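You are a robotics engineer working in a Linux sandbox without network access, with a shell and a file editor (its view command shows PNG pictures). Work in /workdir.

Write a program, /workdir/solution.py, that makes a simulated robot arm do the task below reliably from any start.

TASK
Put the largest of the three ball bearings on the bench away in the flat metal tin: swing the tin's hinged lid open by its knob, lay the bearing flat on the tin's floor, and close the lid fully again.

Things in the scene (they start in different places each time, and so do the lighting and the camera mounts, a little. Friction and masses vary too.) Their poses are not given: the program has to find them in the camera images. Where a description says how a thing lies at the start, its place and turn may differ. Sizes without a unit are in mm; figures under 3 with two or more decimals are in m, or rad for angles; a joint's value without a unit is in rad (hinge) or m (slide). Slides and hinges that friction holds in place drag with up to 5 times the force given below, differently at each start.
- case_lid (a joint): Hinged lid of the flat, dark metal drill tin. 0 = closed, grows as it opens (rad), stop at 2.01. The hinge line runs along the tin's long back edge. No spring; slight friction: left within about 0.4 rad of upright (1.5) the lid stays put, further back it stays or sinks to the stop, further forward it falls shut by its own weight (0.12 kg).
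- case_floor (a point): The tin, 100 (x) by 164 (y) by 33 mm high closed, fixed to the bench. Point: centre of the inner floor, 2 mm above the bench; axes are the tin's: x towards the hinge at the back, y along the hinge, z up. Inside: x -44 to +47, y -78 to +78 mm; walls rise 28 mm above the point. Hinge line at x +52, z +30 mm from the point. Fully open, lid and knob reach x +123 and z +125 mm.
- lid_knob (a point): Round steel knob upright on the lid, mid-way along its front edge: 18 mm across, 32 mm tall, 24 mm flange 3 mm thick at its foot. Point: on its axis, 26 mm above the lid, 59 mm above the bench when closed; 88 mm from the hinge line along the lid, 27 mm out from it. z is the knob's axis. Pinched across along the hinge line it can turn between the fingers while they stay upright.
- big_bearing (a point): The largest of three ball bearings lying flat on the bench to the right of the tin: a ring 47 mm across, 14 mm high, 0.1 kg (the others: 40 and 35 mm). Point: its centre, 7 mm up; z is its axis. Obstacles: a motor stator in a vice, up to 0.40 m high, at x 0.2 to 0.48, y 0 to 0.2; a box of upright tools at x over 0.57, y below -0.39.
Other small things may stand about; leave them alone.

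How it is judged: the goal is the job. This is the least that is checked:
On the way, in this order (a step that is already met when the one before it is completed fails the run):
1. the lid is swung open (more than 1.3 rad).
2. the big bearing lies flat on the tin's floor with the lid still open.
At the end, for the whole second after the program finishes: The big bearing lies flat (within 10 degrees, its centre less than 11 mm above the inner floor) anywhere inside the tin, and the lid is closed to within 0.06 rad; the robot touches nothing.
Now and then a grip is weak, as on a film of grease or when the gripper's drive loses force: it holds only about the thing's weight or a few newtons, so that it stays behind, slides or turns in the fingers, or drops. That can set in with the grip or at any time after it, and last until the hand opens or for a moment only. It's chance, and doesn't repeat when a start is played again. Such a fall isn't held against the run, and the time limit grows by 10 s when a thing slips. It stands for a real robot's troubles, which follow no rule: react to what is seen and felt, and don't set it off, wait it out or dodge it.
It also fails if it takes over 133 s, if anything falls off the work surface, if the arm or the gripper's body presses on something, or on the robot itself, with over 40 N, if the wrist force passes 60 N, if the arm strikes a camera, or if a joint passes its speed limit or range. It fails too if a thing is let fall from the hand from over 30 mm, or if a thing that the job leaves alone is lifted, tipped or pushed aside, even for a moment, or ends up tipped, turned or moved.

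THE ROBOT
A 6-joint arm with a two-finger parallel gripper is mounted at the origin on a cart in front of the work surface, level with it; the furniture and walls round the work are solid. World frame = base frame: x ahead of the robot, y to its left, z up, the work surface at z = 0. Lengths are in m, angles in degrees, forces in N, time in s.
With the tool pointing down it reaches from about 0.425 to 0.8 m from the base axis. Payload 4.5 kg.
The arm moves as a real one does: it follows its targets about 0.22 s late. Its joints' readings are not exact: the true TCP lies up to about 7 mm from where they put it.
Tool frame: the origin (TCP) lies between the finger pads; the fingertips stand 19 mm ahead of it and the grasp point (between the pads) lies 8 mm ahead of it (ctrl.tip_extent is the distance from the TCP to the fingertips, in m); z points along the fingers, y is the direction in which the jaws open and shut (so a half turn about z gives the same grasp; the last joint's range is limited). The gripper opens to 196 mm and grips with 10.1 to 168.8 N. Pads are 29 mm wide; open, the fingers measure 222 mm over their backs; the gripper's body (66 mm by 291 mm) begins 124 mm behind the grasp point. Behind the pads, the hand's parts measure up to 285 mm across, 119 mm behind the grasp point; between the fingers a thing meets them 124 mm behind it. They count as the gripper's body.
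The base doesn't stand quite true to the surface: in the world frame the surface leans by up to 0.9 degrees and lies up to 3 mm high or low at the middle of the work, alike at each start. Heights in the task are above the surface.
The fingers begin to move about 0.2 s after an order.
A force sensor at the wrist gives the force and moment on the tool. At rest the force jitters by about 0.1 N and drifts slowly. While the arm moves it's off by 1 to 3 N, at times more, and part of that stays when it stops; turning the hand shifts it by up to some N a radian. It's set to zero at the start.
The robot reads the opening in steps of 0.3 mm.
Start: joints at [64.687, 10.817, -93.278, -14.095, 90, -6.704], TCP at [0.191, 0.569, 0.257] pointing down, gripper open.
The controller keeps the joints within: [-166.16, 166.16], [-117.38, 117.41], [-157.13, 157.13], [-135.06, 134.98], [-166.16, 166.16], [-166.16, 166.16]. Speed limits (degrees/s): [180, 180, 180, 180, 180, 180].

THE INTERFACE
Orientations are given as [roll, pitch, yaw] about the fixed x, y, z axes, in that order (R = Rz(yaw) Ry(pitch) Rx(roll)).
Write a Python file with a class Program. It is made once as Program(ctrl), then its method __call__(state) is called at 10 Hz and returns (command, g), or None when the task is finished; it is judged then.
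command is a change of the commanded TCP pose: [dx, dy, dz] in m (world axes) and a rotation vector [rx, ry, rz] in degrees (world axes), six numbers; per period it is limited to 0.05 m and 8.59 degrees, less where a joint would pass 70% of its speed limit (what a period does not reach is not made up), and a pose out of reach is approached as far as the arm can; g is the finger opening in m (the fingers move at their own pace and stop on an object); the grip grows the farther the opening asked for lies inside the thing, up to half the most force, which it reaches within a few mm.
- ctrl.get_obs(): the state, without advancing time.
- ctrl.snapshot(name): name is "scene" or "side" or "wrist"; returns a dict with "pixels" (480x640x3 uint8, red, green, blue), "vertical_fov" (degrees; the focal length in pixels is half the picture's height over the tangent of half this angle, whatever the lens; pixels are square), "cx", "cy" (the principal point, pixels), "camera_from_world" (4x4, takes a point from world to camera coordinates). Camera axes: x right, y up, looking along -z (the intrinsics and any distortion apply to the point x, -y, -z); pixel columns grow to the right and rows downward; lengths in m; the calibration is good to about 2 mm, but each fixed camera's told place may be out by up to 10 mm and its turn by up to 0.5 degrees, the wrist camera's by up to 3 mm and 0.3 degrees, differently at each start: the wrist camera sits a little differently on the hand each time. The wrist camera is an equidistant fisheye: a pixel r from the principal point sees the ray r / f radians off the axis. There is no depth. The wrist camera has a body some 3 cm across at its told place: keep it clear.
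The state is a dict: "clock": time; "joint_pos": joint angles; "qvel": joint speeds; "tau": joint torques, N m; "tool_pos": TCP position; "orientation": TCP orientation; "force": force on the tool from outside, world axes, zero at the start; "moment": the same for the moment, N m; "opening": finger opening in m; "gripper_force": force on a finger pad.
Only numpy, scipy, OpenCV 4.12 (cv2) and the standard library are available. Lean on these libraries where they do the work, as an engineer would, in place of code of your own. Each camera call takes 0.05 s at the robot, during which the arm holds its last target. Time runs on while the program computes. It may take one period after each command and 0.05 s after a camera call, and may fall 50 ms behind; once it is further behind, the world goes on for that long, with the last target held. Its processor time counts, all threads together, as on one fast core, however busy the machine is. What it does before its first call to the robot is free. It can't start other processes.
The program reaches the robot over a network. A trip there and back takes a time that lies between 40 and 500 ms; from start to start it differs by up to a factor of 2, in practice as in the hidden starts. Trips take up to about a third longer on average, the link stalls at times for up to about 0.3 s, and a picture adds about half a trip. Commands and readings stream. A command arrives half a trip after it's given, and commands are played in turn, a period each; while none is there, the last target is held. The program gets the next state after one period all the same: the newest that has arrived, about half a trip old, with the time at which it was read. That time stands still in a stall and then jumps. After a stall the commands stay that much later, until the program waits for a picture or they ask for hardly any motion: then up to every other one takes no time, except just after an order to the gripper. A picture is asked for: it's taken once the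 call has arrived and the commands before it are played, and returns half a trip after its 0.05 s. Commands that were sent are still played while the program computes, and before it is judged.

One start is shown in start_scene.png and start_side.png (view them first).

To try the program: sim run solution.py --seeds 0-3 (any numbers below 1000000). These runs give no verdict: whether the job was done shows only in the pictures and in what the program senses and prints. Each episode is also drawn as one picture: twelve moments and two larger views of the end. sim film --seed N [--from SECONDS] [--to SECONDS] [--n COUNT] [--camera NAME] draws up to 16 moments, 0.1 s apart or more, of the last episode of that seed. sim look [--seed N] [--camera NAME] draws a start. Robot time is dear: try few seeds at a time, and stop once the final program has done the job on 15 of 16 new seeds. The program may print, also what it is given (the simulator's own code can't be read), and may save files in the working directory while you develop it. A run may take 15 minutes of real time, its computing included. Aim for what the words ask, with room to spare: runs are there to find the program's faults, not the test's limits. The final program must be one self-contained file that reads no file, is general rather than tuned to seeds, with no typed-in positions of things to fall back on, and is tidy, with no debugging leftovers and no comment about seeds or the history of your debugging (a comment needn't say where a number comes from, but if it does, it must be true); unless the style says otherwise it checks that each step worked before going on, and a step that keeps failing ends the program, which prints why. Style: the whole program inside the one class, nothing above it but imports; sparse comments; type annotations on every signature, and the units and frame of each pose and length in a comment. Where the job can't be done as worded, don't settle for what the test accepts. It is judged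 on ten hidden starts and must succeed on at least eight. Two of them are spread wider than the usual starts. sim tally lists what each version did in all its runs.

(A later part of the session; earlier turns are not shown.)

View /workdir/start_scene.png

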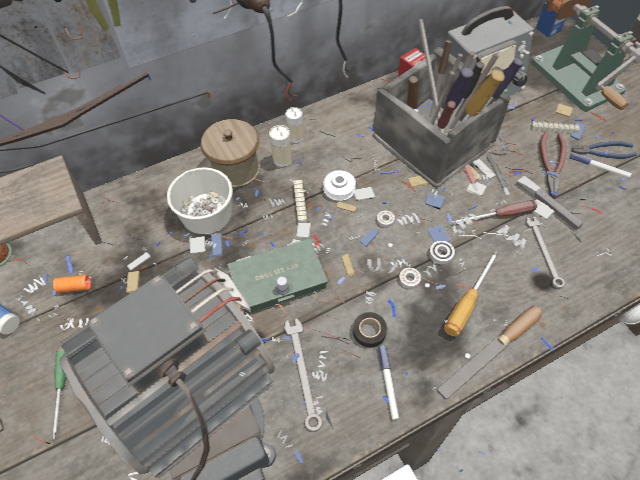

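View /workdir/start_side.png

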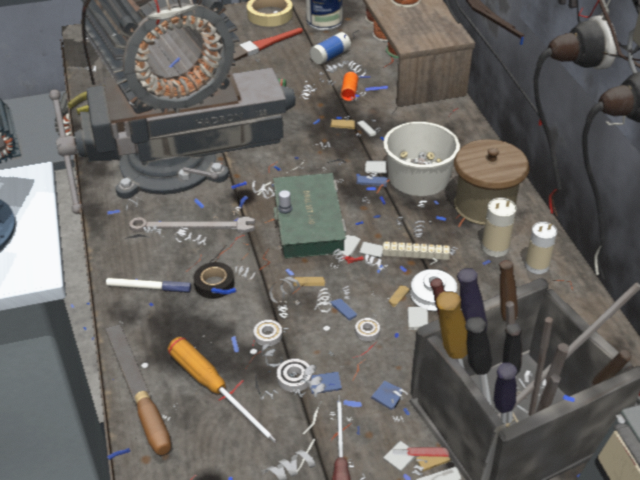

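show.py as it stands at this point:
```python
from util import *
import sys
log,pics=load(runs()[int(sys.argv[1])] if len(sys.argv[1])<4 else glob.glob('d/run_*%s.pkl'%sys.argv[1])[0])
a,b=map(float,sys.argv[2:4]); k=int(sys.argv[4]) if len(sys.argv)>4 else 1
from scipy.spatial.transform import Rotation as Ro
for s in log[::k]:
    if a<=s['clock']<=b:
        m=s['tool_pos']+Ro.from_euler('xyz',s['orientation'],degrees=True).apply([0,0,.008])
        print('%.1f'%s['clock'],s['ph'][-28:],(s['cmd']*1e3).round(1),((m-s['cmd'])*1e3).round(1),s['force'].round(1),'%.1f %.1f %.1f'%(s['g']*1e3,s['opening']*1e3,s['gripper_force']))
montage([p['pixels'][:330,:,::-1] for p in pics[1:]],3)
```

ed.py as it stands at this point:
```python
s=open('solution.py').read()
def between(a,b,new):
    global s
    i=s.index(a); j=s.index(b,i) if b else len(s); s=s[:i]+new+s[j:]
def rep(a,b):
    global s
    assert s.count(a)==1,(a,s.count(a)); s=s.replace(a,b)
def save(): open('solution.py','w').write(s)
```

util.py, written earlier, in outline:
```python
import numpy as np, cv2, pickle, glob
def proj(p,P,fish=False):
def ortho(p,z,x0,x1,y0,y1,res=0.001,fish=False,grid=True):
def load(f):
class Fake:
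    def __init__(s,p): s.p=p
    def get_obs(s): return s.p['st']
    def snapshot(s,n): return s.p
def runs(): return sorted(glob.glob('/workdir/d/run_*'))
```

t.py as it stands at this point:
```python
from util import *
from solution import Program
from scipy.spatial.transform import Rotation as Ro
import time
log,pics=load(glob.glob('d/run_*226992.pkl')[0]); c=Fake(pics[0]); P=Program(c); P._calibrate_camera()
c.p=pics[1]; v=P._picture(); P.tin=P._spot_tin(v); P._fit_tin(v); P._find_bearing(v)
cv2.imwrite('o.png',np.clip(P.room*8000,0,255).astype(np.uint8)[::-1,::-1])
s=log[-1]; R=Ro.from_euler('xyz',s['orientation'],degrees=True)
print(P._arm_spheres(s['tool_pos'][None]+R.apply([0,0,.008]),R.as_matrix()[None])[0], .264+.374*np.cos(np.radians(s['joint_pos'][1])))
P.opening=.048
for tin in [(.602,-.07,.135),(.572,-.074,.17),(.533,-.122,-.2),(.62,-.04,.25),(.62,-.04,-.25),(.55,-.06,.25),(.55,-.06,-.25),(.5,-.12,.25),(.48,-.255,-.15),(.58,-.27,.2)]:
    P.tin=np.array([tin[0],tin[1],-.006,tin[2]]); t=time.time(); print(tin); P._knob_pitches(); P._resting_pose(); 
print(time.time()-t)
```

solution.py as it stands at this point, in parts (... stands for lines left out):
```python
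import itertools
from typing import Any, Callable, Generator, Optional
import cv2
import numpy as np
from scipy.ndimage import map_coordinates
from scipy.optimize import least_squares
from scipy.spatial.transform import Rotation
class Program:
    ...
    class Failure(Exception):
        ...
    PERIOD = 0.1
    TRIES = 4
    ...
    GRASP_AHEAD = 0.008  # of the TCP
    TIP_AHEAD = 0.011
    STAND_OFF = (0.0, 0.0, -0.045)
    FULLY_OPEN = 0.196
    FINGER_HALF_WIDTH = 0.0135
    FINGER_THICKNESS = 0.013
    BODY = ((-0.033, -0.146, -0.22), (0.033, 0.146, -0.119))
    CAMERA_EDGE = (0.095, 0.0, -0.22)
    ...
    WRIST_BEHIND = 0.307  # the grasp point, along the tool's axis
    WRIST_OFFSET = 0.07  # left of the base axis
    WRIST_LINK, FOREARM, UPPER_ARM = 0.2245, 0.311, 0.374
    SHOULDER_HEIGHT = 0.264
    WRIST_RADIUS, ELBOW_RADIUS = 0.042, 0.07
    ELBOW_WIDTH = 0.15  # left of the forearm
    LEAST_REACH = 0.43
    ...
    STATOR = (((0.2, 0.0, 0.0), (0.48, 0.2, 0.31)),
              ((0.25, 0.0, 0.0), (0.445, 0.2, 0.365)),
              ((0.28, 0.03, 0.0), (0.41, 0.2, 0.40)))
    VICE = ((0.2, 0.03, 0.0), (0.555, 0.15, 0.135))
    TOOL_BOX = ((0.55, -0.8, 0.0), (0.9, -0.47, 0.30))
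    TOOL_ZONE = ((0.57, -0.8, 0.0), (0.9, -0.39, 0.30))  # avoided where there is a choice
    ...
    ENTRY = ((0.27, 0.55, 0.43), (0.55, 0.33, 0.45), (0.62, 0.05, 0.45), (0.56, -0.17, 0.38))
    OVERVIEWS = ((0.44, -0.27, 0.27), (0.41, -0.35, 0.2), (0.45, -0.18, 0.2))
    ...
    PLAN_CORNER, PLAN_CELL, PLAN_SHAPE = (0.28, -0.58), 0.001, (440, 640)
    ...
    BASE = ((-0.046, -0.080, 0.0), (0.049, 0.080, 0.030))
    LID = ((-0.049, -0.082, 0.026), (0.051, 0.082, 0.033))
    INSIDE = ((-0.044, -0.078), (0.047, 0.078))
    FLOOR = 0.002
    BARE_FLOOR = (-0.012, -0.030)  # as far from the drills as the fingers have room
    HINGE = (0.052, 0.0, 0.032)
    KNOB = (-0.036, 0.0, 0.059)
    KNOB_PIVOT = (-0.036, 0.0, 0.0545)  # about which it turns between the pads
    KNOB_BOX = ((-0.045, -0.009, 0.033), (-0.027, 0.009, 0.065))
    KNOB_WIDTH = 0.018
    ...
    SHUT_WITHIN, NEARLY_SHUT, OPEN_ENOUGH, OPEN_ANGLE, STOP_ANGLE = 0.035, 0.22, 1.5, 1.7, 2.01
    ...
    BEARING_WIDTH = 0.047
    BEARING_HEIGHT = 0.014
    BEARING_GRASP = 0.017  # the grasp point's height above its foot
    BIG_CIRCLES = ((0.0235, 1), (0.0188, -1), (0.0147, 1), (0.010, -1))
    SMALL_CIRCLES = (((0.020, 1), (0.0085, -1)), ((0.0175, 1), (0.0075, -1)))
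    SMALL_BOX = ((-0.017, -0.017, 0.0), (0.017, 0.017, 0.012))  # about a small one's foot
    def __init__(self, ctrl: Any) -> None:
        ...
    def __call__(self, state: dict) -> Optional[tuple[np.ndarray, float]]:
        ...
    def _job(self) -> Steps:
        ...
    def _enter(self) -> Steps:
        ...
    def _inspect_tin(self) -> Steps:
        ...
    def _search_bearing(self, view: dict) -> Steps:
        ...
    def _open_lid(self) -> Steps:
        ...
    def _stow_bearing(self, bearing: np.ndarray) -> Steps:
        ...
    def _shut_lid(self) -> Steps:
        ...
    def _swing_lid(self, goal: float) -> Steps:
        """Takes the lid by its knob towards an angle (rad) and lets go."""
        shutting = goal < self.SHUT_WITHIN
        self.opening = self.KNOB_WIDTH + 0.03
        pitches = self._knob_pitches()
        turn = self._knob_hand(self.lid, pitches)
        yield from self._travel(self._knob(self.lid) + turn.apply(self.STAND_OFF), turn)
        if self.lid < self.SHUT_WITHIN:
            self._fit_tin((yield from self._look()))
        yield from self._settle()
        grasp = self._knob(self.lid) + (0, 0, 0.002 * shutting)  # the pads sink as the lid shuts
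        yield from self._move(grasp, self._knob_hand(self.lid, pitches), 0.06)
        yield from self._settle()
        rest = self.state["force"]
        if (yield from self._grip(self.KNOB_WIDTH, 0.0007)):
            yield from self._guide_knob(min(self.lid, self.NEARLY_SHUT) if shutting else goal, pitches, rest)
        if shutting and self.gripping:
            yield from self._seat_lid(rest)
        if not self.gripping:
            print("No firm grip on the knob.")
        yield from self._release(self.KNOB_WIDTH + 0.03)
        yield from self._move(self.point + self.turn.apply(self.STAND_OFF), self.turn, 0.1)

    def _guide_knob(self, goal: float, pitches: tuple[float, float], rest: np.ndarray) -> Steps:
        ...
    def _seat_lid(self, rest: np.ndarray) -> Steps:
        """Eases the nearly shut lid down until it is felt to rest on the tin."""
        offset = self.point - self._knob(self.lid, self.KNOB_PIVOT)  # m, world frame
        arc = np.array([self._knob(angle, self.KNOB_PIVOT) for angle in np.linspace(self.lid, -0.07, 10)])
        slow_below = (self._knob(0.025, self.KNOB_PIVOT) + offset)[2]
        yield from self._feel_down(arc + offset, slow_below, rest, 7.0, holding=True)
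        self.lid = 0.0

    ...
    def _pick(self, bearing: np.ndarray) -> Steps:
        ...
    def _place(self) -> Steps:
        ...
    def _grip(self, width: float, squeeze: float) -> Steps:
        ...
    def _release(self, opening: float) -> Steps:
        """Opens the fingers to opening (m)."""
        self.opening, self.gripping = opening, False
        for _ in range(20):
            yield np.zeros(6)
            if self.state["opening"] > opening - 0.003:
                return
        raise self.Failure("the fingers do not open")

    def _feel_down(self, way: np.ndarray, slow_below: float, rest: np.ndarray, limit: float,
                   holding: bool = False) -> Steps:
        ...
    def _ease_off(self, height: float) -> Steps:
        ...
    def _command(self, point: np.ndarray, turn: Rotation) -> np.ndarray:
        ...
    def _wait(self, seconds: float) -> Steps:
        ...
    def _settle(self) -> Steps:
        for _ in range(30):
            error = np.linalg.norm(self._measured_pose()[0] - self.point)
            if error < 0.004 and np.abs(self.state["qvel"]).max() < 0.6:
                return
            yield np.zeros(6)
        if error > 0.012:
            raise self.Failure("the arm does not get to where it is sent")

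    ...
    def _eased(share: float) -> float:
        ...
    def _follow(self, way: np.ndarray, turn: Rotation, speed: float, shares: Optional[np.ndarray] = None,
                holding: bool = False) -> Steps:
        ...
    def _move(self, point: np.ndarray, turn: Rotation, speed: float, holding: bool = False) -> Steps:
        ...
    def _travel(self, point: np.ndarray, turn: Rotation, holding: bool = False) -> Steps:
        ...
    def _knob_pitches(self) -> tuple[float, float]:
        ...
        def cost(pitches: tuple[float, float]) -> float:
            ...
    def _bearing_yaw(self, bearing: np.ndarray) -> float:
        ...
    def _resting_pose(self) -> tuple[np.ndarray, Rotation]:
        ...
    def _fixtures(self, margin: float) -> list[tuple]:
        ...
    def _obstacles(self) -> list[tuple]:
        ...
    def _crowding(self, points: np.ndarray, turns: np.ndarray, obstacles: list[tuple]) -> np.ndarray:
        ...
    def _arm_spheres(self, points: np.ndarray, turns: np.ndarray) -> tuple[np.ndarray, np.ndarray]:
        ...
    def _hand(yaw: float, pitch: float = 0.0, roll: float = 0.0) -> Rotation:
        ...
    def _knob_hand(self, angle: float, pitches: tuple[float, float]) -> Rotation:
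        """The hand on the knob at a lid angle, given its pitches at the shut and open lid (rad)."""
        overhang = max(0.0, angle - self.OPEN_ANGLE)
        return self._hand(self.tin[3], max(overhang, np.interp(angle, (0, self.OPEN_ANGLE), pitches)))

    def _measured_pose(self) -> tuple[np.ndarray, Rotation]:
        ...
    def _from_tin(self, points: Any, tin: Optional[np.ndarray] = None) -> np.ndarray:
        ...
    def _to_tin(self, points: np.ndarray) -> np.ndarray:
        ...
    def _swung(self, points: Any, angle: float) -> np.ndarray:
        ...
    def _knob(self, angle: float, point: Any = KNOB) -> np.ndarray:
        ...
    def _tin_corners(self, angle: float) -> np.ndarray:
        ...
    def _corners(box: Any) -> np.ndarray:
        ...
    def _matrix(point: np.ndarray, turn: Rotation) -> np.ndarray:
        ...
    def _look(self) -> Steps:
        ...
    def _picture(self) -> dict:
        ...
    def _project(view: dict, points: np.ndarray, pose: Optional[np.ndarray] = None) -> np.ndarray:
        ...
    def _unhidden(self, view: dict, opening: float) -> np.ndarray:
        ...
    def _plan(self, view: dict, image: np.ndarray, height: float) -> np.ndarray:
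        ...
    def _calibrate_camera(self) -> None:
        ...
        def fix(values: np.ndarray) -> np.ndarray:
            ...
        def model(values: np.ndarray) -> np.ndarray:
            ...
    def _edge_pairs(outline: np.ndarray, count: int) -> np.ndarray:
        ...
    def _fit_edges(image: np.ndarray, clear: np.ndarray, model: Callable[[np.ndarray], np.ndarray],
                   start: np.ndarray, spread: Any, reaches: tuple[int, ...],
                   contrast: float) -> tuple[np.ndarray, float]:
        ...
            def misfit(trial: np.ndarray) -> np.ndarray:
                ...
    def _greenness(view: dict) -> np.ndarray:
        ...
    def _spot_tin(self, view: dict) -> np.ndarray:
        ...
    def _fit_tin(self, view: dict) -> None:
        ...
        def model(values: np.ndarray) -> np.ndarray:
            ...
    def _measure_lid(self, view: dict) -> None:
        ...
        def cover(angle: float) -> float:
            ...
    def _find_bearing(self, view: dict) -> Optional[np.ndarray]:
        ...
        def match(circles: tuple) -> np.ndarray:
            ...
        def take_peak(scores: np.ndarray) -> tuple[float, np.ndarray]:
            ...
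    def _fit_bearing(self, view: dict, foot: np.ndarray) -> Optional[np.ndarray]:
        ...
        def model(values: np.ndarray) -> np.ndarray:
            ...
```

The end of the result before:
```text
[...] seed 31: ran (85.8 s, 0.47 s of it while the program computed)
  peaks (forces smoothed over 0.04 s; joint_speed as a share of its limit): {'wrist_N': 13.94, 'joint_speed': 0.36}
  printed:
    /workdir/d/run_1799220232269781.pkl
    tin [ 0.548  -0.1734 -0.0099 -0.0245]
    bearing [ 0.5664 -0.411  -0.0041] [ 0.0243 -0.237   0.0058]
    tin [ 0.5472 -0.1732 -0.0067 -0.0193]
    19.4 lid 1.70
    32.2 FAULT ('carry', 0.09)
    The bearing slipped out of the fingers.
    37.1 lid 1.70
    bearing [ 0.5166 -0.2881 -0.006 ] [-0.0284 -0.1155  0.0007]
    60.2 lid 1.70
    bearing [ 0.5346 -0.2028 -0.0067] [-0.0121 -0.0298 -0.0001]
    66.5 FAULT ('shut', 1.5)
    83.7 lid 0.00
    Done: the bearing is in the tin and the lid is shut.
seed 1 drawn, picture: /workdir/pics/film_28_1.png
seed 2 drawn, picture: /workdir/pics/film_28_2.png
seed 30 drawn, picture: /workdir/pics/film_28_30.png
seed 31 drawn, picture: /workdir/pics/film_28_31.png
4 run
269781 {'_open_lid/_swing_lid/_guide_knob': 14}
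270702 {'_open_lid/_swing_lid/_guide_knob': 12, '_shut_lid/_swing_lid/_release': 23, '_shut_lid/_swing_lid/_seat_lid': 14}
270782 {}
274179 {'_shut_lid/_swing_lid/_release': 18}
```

```bash
cd /workdir; python3 show.py 270782 78 94 3 | cut -c1-130; python3 show.py 270782 92 94 1 | cut -c1-130; sim film --seed 1 --from 80 --to 93.1 --n 8 --camera side
```

```text
78.1 t_lid/_swing_lid/_guide_knob [629.5 -63.  118.6] [27.6  5.4 -5.2] [3.  4.  3.4] 17.3 17.6 17.0
78.4 t_lid/_swing_lid/_guide_knob [614.7 -65.4 117.7] [33.7  6.4 -2.1] [2.5 3.1 2.8] 17.3 17.6 17.1
78.8 t_lid/_swing_lid/_guide_knob [599.3 -68.  113.9] [36.4  6.7  3.6] [ 1.6  4.9 -2.6] 17.3 17.6 17.3
79.0 t_lid/_swing_lid/_guide_knob [584.6 -70.4 107.1] [37.6  6.7 10.5] [ 2.7  4.4 -6.9] 17.3 17.6 17.8
79.4 t_lid/_swing_lid/_guide_knob [572.  -72.5  98.2] [34.9  6.1 17.2] [ 5.2  3.1 -9.5] 17.3 17.6 18.4
79.7 t_lid/_swing_lid/_guide_knob [562.1 -74.1  88.8] [31.2  4.8 23.2] [-0.6  3.9  3.6] 17.3 18.8 2.0
80.0 t_lid/_swing_lid/_guide_knob [555.  -75.2  80. ] [23.8  3.4 24.2] [-0.6  2.   2.6] 17.3 18.8 1.0
80.2 t_lid/_swing_lid/_guide_knob [550.7 -75.9  73.2] [17.1  2.3 21.4] [0.7 0.5 0.5] 17.3 18.5 0.3
80.6 t_lid/_swing_lid/_guide_knob [548.5 -76.3  69.2] [ 9.7  1.3 15.3] [ 0.6 -0.5  0.6] 17.3 18.8 0.5
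80.9 wing_lid/_guide_knob/_settle [548.2 -76.4  68.4] [4.8 0.5 8.7] [ 2.5 -1.7 -0.5] 17.3 18.8 1.4
81.1 wing_lid/_guide_knob/_settle [548.2 -76.4  68.4] [ 1.9 -0.   3.5] [ 4.2 -3.6 -0.5] 17.3 18.8 2.4
81.5 ing_lid/_seat_lid/_feel_down [547.9 -76.5  68. ] [ 0.8 -0.3  1.4] [ 4.4 -3.3 -0.5] 17.3 18.8 2.6
81.7 ing_lid/_seat_lid/_feel_down [547.3 -76.6  66.6] [ 1.4 -0.2  2.4] [ 4.2 -3.  -0.3] 17.3 18.8 2.6
82.1 ing_lid/_seat_lid/_feel_down [546.7 -76.7  65.3] [ 2.  -0.1  3.8] [ 4.3 -3.  -0.4] 17.3 18.8 2.6
82.4 ing_lid/_seat_lid/_feel_down [546.1 -76.8  63.9] [ 2.3 -0.   4.5] [ 3.9 -3.2 -0.3] 17.3 18.8 2.8
82.6 ing_lid/_seat_lid/_feel_down [545.5 -76.9  62.6] [ 2.4 -0.   4.7] [ 3.7 -4.  -0. ] 17.3 18.8 3.3
82.9 ing_lid/_seat_lid/_feel_down [544.9 -77.   61.2] [2.4 0.  4.8] [ 4.1 -4.3  0.2] 17.3 18.8 3.8
83.2 ing_lid/_seat_lid/_feel_down [544.4 -77.1  59.9] [2.4 0.  4.8] [ 4.8 -4.7 -0.1] 17.3 18.8 4.3
83.5 ing_lid/_seat_lid/_feel_down [543.9 -77.2  58.5] [ 2.4 -0.   4.8] [ 4.6 -4.7 -0.3] 17.3 18.8 4.5
83.8 ing_lid/_seat_lid/_feel_down [543.4 -77.3  57.2] [ 2.4 -0.   4.8] [ 4.8 -4.6 -0.3] 17.3 18.8 4.7
84.1 ing_lid/_seat_lid/_feel_down [543.  -77.3  55.8] [ 2.5 -0.   5. ] [ 5.1 -4.8  0.1] 17.3 18.8 5.0
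84.5 ing_lid/_seat_lid/_feel_down [542.6 -77.4  54.5] [ 2.5 -0.   5. ] [ 5.4 -4.8  0.3] 17.3 18.8 5.2
84.7 ing_lid/_seat_lid/_feel_down [542.2 -77.5  53.1] [ 2.6 -0.   5.1] [ 5.7 -4.6  0.6] 17.3 18.8 5.2
85.0 ing_lid/_seat_lid/_feel_down [541.8 -77.5  51.8] [ 2.6 -0.   5.2] [ 6.2 -4.5  0.7] 17.3 18.8 5.4
85.3 ing_lid/_seat_lid/_feel_down [541.7 -77.6  51.4] [ 2.4 -0.1  4.4] [ 6.1 -4.3  0.8] 17.3 18.8 5.4
85.7 ing_lid/_seat_lid/_feel_down [541.6 -77.6  51. ] [ 2.1 -0.1  3.3] [ 6.4 -4.3  0.8] 17.3 18.8 5.6
86.0 ing_lid/_seat_lid/_feel_down [541.5 -77.6  50.6] [ 2.  -0.2  2.8] [ 6.1 -4.4  1. ] 17.3 18.8 5.6
86.3 ing_lid/_seat_lid/_feel_down [541.4 -77.6  50.2] [ 2.  -0.2  2.7] [ 6.1 -4.4  1.3] 17.3 18.8 6.0
86.6 ing_lid/_seat_lid/_feel_down [541.3 -77.6  49.8] [ 2.1 -0.2  2.8] [ 6.2 -4.4  1.2] 17.3 18.8 5.9
86.8 ing_lid/_seat_lid/_feel_down [541.1 -77.6  49.4] [ 2.1 -0.2  2.8] [ 6.  -4.5  1. ] 17.3 18.8 5.7
87.2 ing_lid/_seat_lid/_feel_down [541.1 -77.7  49. ] [ 2.1 -0.2  2.8] [ 6.1 -4.7  1.2] 17.3 18.8 6.0
87.5 ing_lid/_seat_lid/_feel_down [541.  -77.7  48.6] [ 2.1 -0.2  2.8] [ 6.4 -4.7  1.2] 17.3 18.8 5.8
87.8 ing_lid/_seat_lid/_feel_down [540.9 -77.7  48.2] [ 2.1 -0.2  2.8] [ 6.3 -4.5  1.6] 17.3 18.8 6.0
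88.0 ing_lid/_seat_lid/_feel_down [540.8 -77.7  47.9] [ 2.1 -0.2  2.8] [ 6.4 -4.4  1.3] 17.3 18.8 5.8
88.3 ing_lid/_seat_lid/_feel_down [540.7 -77.7  47.5] [ 2.1 -0.2  2.8] [ 6.4 -4.5  1.5] 17.3 18.8 6.1
88.7 ing_lid/_seat_lid/_feel_down [540.6 -77.7  47.1] [ 2.1 -0.2  2.8] [ 6.6 -4.1  1.4] 17.3 18.8 5.8
89.0 ing_lid/_seat_lid/_feel_down [540.5 -77.8  46.7] [ 2.1 -0.2  2.8] [ 6.5 -4.1  1.5] 17.3 18.8 6.0
89.2 ing_lid/_seat_lid/_feel_down [540.4 -77.8  46.3] [ 2.2 -0.2  2.9] [ 6.4 -4.2  2. ] 17.3 18.8 6.0
89.5 ing_lid/_seat_lid/_feel_down [540.4 -77.8  45.9] [ 2.1 -0.2  2.8] [ 6.6 -4.2  1.6] 17.3 18.8 6.0
89.8 ing_lid/_seat_lid/_feel_down [540.3 -77.8  45.5] [ 2.2 -0.2  2.9] [ 6.6 -4.2  1.8] 17.3 18.8 6.1
90.2 ing_lid/_seat_lid/_feel_down [540.2 -77.8  45.1] [ 2.2 -0.2  2.8] [ 6.7 -4.2  1.4] 17.3 18.8 6.0
90.5 ing_lid/_seat_lid/_feel_down [540.1 -77.8  44.7] [ 2.2 -0.2  2.9] [ 6.6 -4.4  1.6] 17.3 18.8 6.2
90.8 ing_lid/_seat_lid/_feel_down [540.  -77.8  44.3] [ 2.2 -0.2  2.9] [ 6.8 -4.4  1.2] 17.3 18.8 6.0
91.0 ing_lid/_seat_lid/_feel_down [540.  -77.9  44. ] [ 2.2 -0.2  2.9] [ 6.9 -3.9  1.4] 17.3 18.8 6.0
91.3 ing_lid/_seat_lid/_feel_down [539.9 -77.9  43.6] [ 2.2 -0.2  2.9] [ 7.  -3.9  1.6] 17.3 18.8 6.1
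91.7 ing_lid/_seat_lid/_feel_down [539.9 -77.9  43.5] [ 2.1 -0.2  2.5] [ 7.  -4.1  1.5] 17.3 18.8 6.0
91.9 ing_lid/_seat_lid/_feel_down [539.9 -77.9  43.5] [ 2.1 -0.2  2.2] [ 7.1 -4.   1.7] 17.3 18.8 6.1
92.2 shut_lid/_swing_lid/_release [539.9 -77.9  43.5] [ 2.  -0.2  1.9] [ 7.2 -4.1  1.5] 48.0 18.8 6.1
92.6 shut_lid/_swing_lid/_release [539.9 -77.9  43.5] [ 2.  -0.2  1.9] [ 7.2 -4.1  1.6] 48.0 18.8 6.1
92.8 shut_lid/_swing_lid/_release [539.9 -77.9  43.5] [ 2.  -0.2  1.9] [ 7.2 -4.1  1.5] 48.0 18.8 6.1
92.0 ing_lid/_seat_lid/_feel_down [539.9 -77.9  43.5] [ 2.  -0.2  2. ] [ 7.4 -4.1  1.5] 17.3 18.8 5.9
92.1 ing_lid/_seat_lid/_feel_down [539.9 -77.9  43.5] [ 2.  -0.2  1.9] [ 7.3 -4.1  1.5] 17.3 18.8 6.0
92.2 shut_lid/_swing_lid/_release [539.9 -77.9  43.5] [ 2.  -0.2  1.9] [ 7.2 -4.1  1.5] 48.0 18.8 6.1
92.3 shut_lid/_swing_lid/_release [539.9 -77.9  43.5] [ 2.  -0.2  1.9] [ 7.2 -4.1  1.6] 48.0 18.8 6.1
92.5 shut_lid/_swing_lid/_release [539.9 -77.9  43.5] [ 2.  -0.2  1.9] [ 7.2 -4.1  1.7] 48.0 18.8 6.1
92.6 shut_lid/_swing_lid/_release [539.9 -77.9  43.5] [ 2.  -0.2  1.9] [ 7.2 -4.1  1.6] 48.0 18.8 6.1
92.7 shut_lid/_swing_lid/_release [539.9 -77.9  43.5] [ 2.  -0.2  1.9] [ 7.3 -4.   1.5] 48.0 18.8 6.1
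92.8 shut_lid/_swing_lid/_release [539.9 -77.9  43.5] [ 2.  -0.2  1.9] [ 7.2 -4.1  1.6] 48.0 18.8 6.1
92.8 shut_lid/_swing_lid/_release [539.9 -77.9  43.5] [ 2.  -0.2  1.9] [ 7.2 -4.1  1.5] 48.0 18.8 6.1
picture: /workdir/pics/part_5_1.png
```

View /workdir/pics/part_5_1.png

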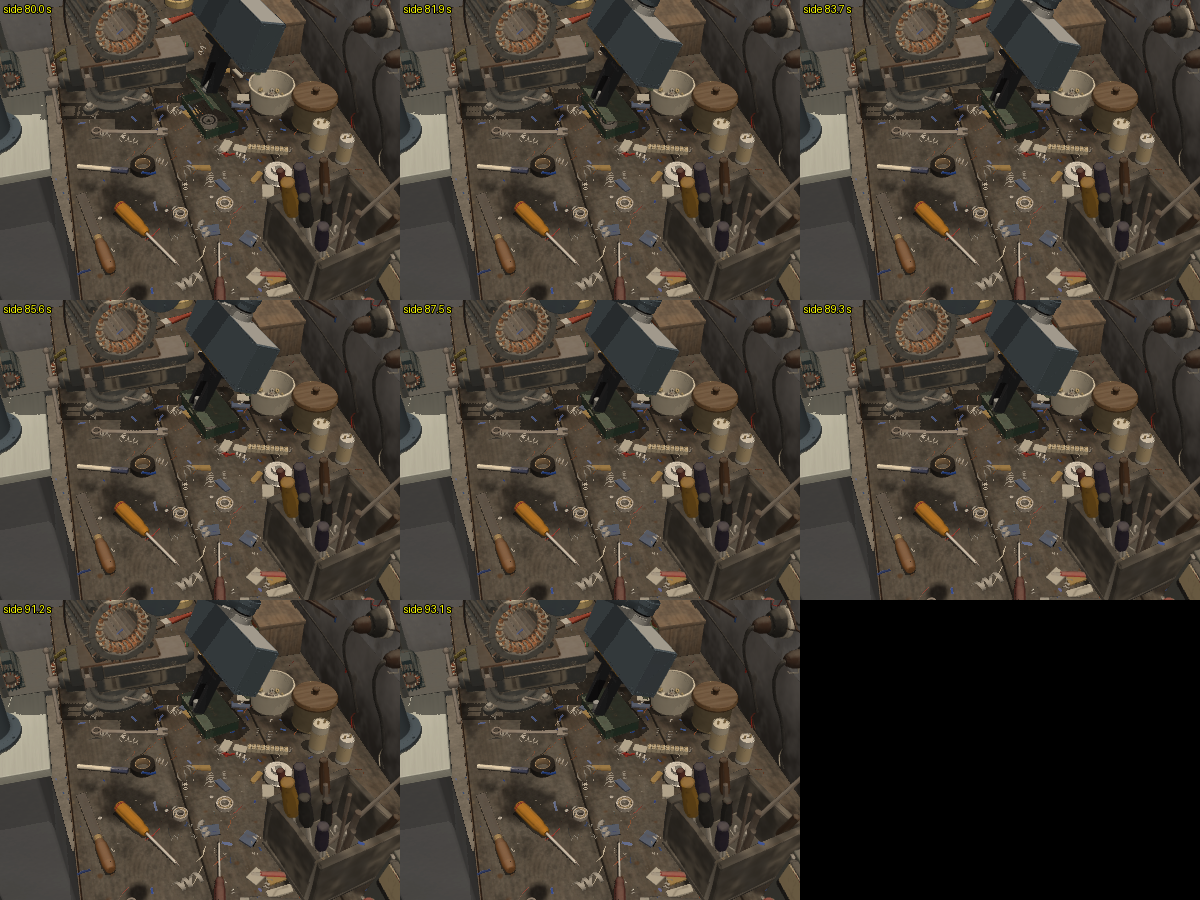

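```bash
cd /workdir; cat > e7.py <<'E'
from ed import *
import ed
rep('''        arc = np.array([self._knob(angle, self.KNOB_PIVOT) for angle in np.linspace(self.lid, -0.07, 10)])
        slow_below = (self._knob(0.025, self.KNOB_PIVOT) + offset)[2]
        yield from self._feel_down(arc + offset, slow_below, rest, 7.0, holding=True)
''','''        arc = offset + [self._knob(angle, self.KNOB_PIVOT) for angle in np.linspace(self.lid, -0.07, 40)]
        slow_below = (self._knob(0.025, self.KNOB_PIVOT) + offset)[2]
        # Should the knob slide in the pads, the fingertips must still stop short of the lid.
        tip_depth = -self.turn.apply((self.FINGER_HALF_WIDTH, 0, self.TIP_AHEAD))[2]
        lowest = min(self.tin[2] + self.LID[1][2] + 0.005 + tip_depth, arc[0, 2])  # m, world frame
        yield from self._feel_down(arc[arc[:, 2] >= lowest], slow_below, rest, 7.0, holding=True)
''')
rep("(0, 0, 0.002 * shutting)  # the pads sink as the lid shuts","(0, 0, sinking)")
rep("        grasp = self._knob(self.lid) +","        sinking = np.interp(self.lid, (0, self.OPEN_ANGLE), (0.001, 0.004)) * shutting  # of the pads on the knob, m\n        grasp = self._knob(self.lid) +")
rep("overhang = max(0.0, angle - self.OPEN_ANGLE)","overhang = max(0.0, angle - self.OPEN_ANGLE) / 2")
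rep('''False
        for _ in range(20):''','''False
        for _ in range(30):''')
save()
E
python3 e7.py; cat > t.py <<'E'
from util import *
from solution import Program
rng=np.random.default_rng(0)
augs={'id':(1,[1,1,1],0),'dark':(.45,[1,1,1],2),'bright':(1.35,[1,1,1],0),'warm':(1,[1.12,1,.8],1),'cool':(1,[.85,1,1.15],1),'green':(1,[.93,1.07,.95],1),'noise':(.8,[1,1,1],5)}
def aug(p,a):
    g,c,n=a; x=p['pixels']*g*np.array(c)+rng.normal(0,n,p['pixels'].shape); return dict(p,pixels=np.clip(x,0,255).astype(np.uint8))
seen=set()
for f in runs()[4:]:
    log,pics=load(f)
    key=tuple(pics[-1]['tin'][:2].round(2))
    if len(pics)<7 or key in seen: continue
    seen.add(key); ref=None; out=[]
    for name,a in augs.items():
        try:
            c=Fake(aug(pics[0],a)); P=Program(c); P._calibrate_camera()
            c.p=aug(pics[1],a); v=P._picture(); P.tin=P._spot_tin(v); P._fit_tin(v); b=P._find_bearing(v)
            c.p=aug(pics[2],a); P._fit_tin(P._picture())
            c.p=aug(pics[3],a); P._measure_lid(P._picture()); l1=P.lid
            c.p=aug(pics[4],a); b2=P._fit_bearing(P._picture(),b)
            c.p=aug(pics[-1],a); P._measure_lid(P._picture())
            r=np.r_[P.tin[:3]*1e3,(b2 if b2 is not None else b*np.nan)*1e3,l1,P.lid]
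            if ref is None: ref=r; out.append('lids %.2f %.2f'%(l1,P.lid))
            else: d=np.abs(r-ref); out.append('%s %.1f/%.1f/%.2f/%.2f'%(name,d[:3].max(),d[3:6].max(),d[6],P.lid))
        except Exception as e: out.append(name+' '+repr(e))
    print(' | '.join(out))
E
python3 t.py
```

```text
lids 1.73 0.00 | dark 0.2/0.2/0.00/0.00 | bright 0.0/1.0/0.00/0.00 | warm 0.1/0.2/0.00/0.00 | cool 0.1/0.1/0.00/0.00 | green 0.1/0.1/0.00/0.00 | noise 0.4/0.0/0.00/0.00
lids 1.74 0.00 | dark 0.1/0.1/0.00/0.00 | bright 0.0/0.3/0.00/0.01 | warm 0.1/0.1/0.00/0.00 | cool 0.0/0.1/0.00/0.00 | green 0.1/0.0/0.00/0.00 | noise 5.5/0.1/0.05/1.44
lids 1.74 0.00 | dark 0.2/0.1/0.01/0.01 | bright 0.1/0.0/0.00/0.00 | warm 0.0/0.0/0.00/0.00 | cool 0.1/0.0/0.01/0.00 | green 0.1/0.0/0.01/0.00 | noise 0.2/0.0/0.00/0.00
lids 1.73 0.00 | dark 0.2/0.0/0.00/0.00 | bright 0.0/0.0/0.00/0.00 | warm 0.2/0.0/0.00/0.00 | cool 0.1/0.0/0.00/0.00 | green 0.0/0.0/0.00/0.00 | noise 0.3/0.0/0.00/0.00
lids 1.72 0.00 | dark 0.3/0.0/0.00/0.00 | bright 0.0/0.2/0.00/0.00 | warm 0.1/0.1/0.00/0.00 | cool 0.1/0.1/0.00/0.00 | green 0.1/0.0/0.00/0.00 | noise 0.5/0.0/0.00/0.00
lids 1.72 0.00 | dark 0.4/0.0/0.00/0.00 | bright 0.0/0.3/0.00/0.00 | warm 0.0/0.0/0.00/0.00 | cool 0.0/0.1/0.00/0.00 | green 0.0/0.0/0.01/0.00 | noise 0.6/0.0/0.01/0.00
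lids 1.71 0.00 | dark 0.2/0.2/0.01/0.00 | bright 0.1/0.7/0.00/0.00 | warm 0.2/0.1/0.00/0.00 | cool 0.1/0.1/0.00/0.00 | green 0.0/0.0/0.00/0.00 | noise 0.3/0.0/0.01/0.00
lids 1.70 0.00 | dark 0.0/0.0/0.00/0.00 | bright 0.1/0.1/0.00/0.00 | warm 0.1/0.0/0.01/0.00 | cool 0.1/0.0/0.00/0.00 | green 0.1/0.0/0.00/0.00 | noise 0.2/0.0/0.01/0.00
lids 1.72 0.00 | dark 0.4/0.0/0.01/0.00 | bright 1.0/0.1/0.00/0.00 | warm 0.1/0.0/0.00/0.00 | cool 0.2/0.0/0.00/0.00 | green 0.1/0.0/0.00/0.00 | noise 0.2/0.1/0.00/0.00
lids 1.70 0.00 | dark 0.2/0.0/0.00/0.00 | bright 0.1/0.0/0.00/0.00 | warm 0.1/0.0/0.00/0.00 | cool 0.1/0.0/0.00/0.00 | green 0.0/0.0/0.00/0.00 | noise 0.2/0.0/0.01/0.00
lids 1.70 0.00 | dark 0.3/0.0/0.00/0.00 | bright Failure('the tin is not in sight') | warm 0.1/0.0/0.00/0.00 | cool 0.0/0.1/0.01/0.00 | green 0.1/0.0/0.00/0.00 | noise 0.1/0.1/0.00/0.00
```

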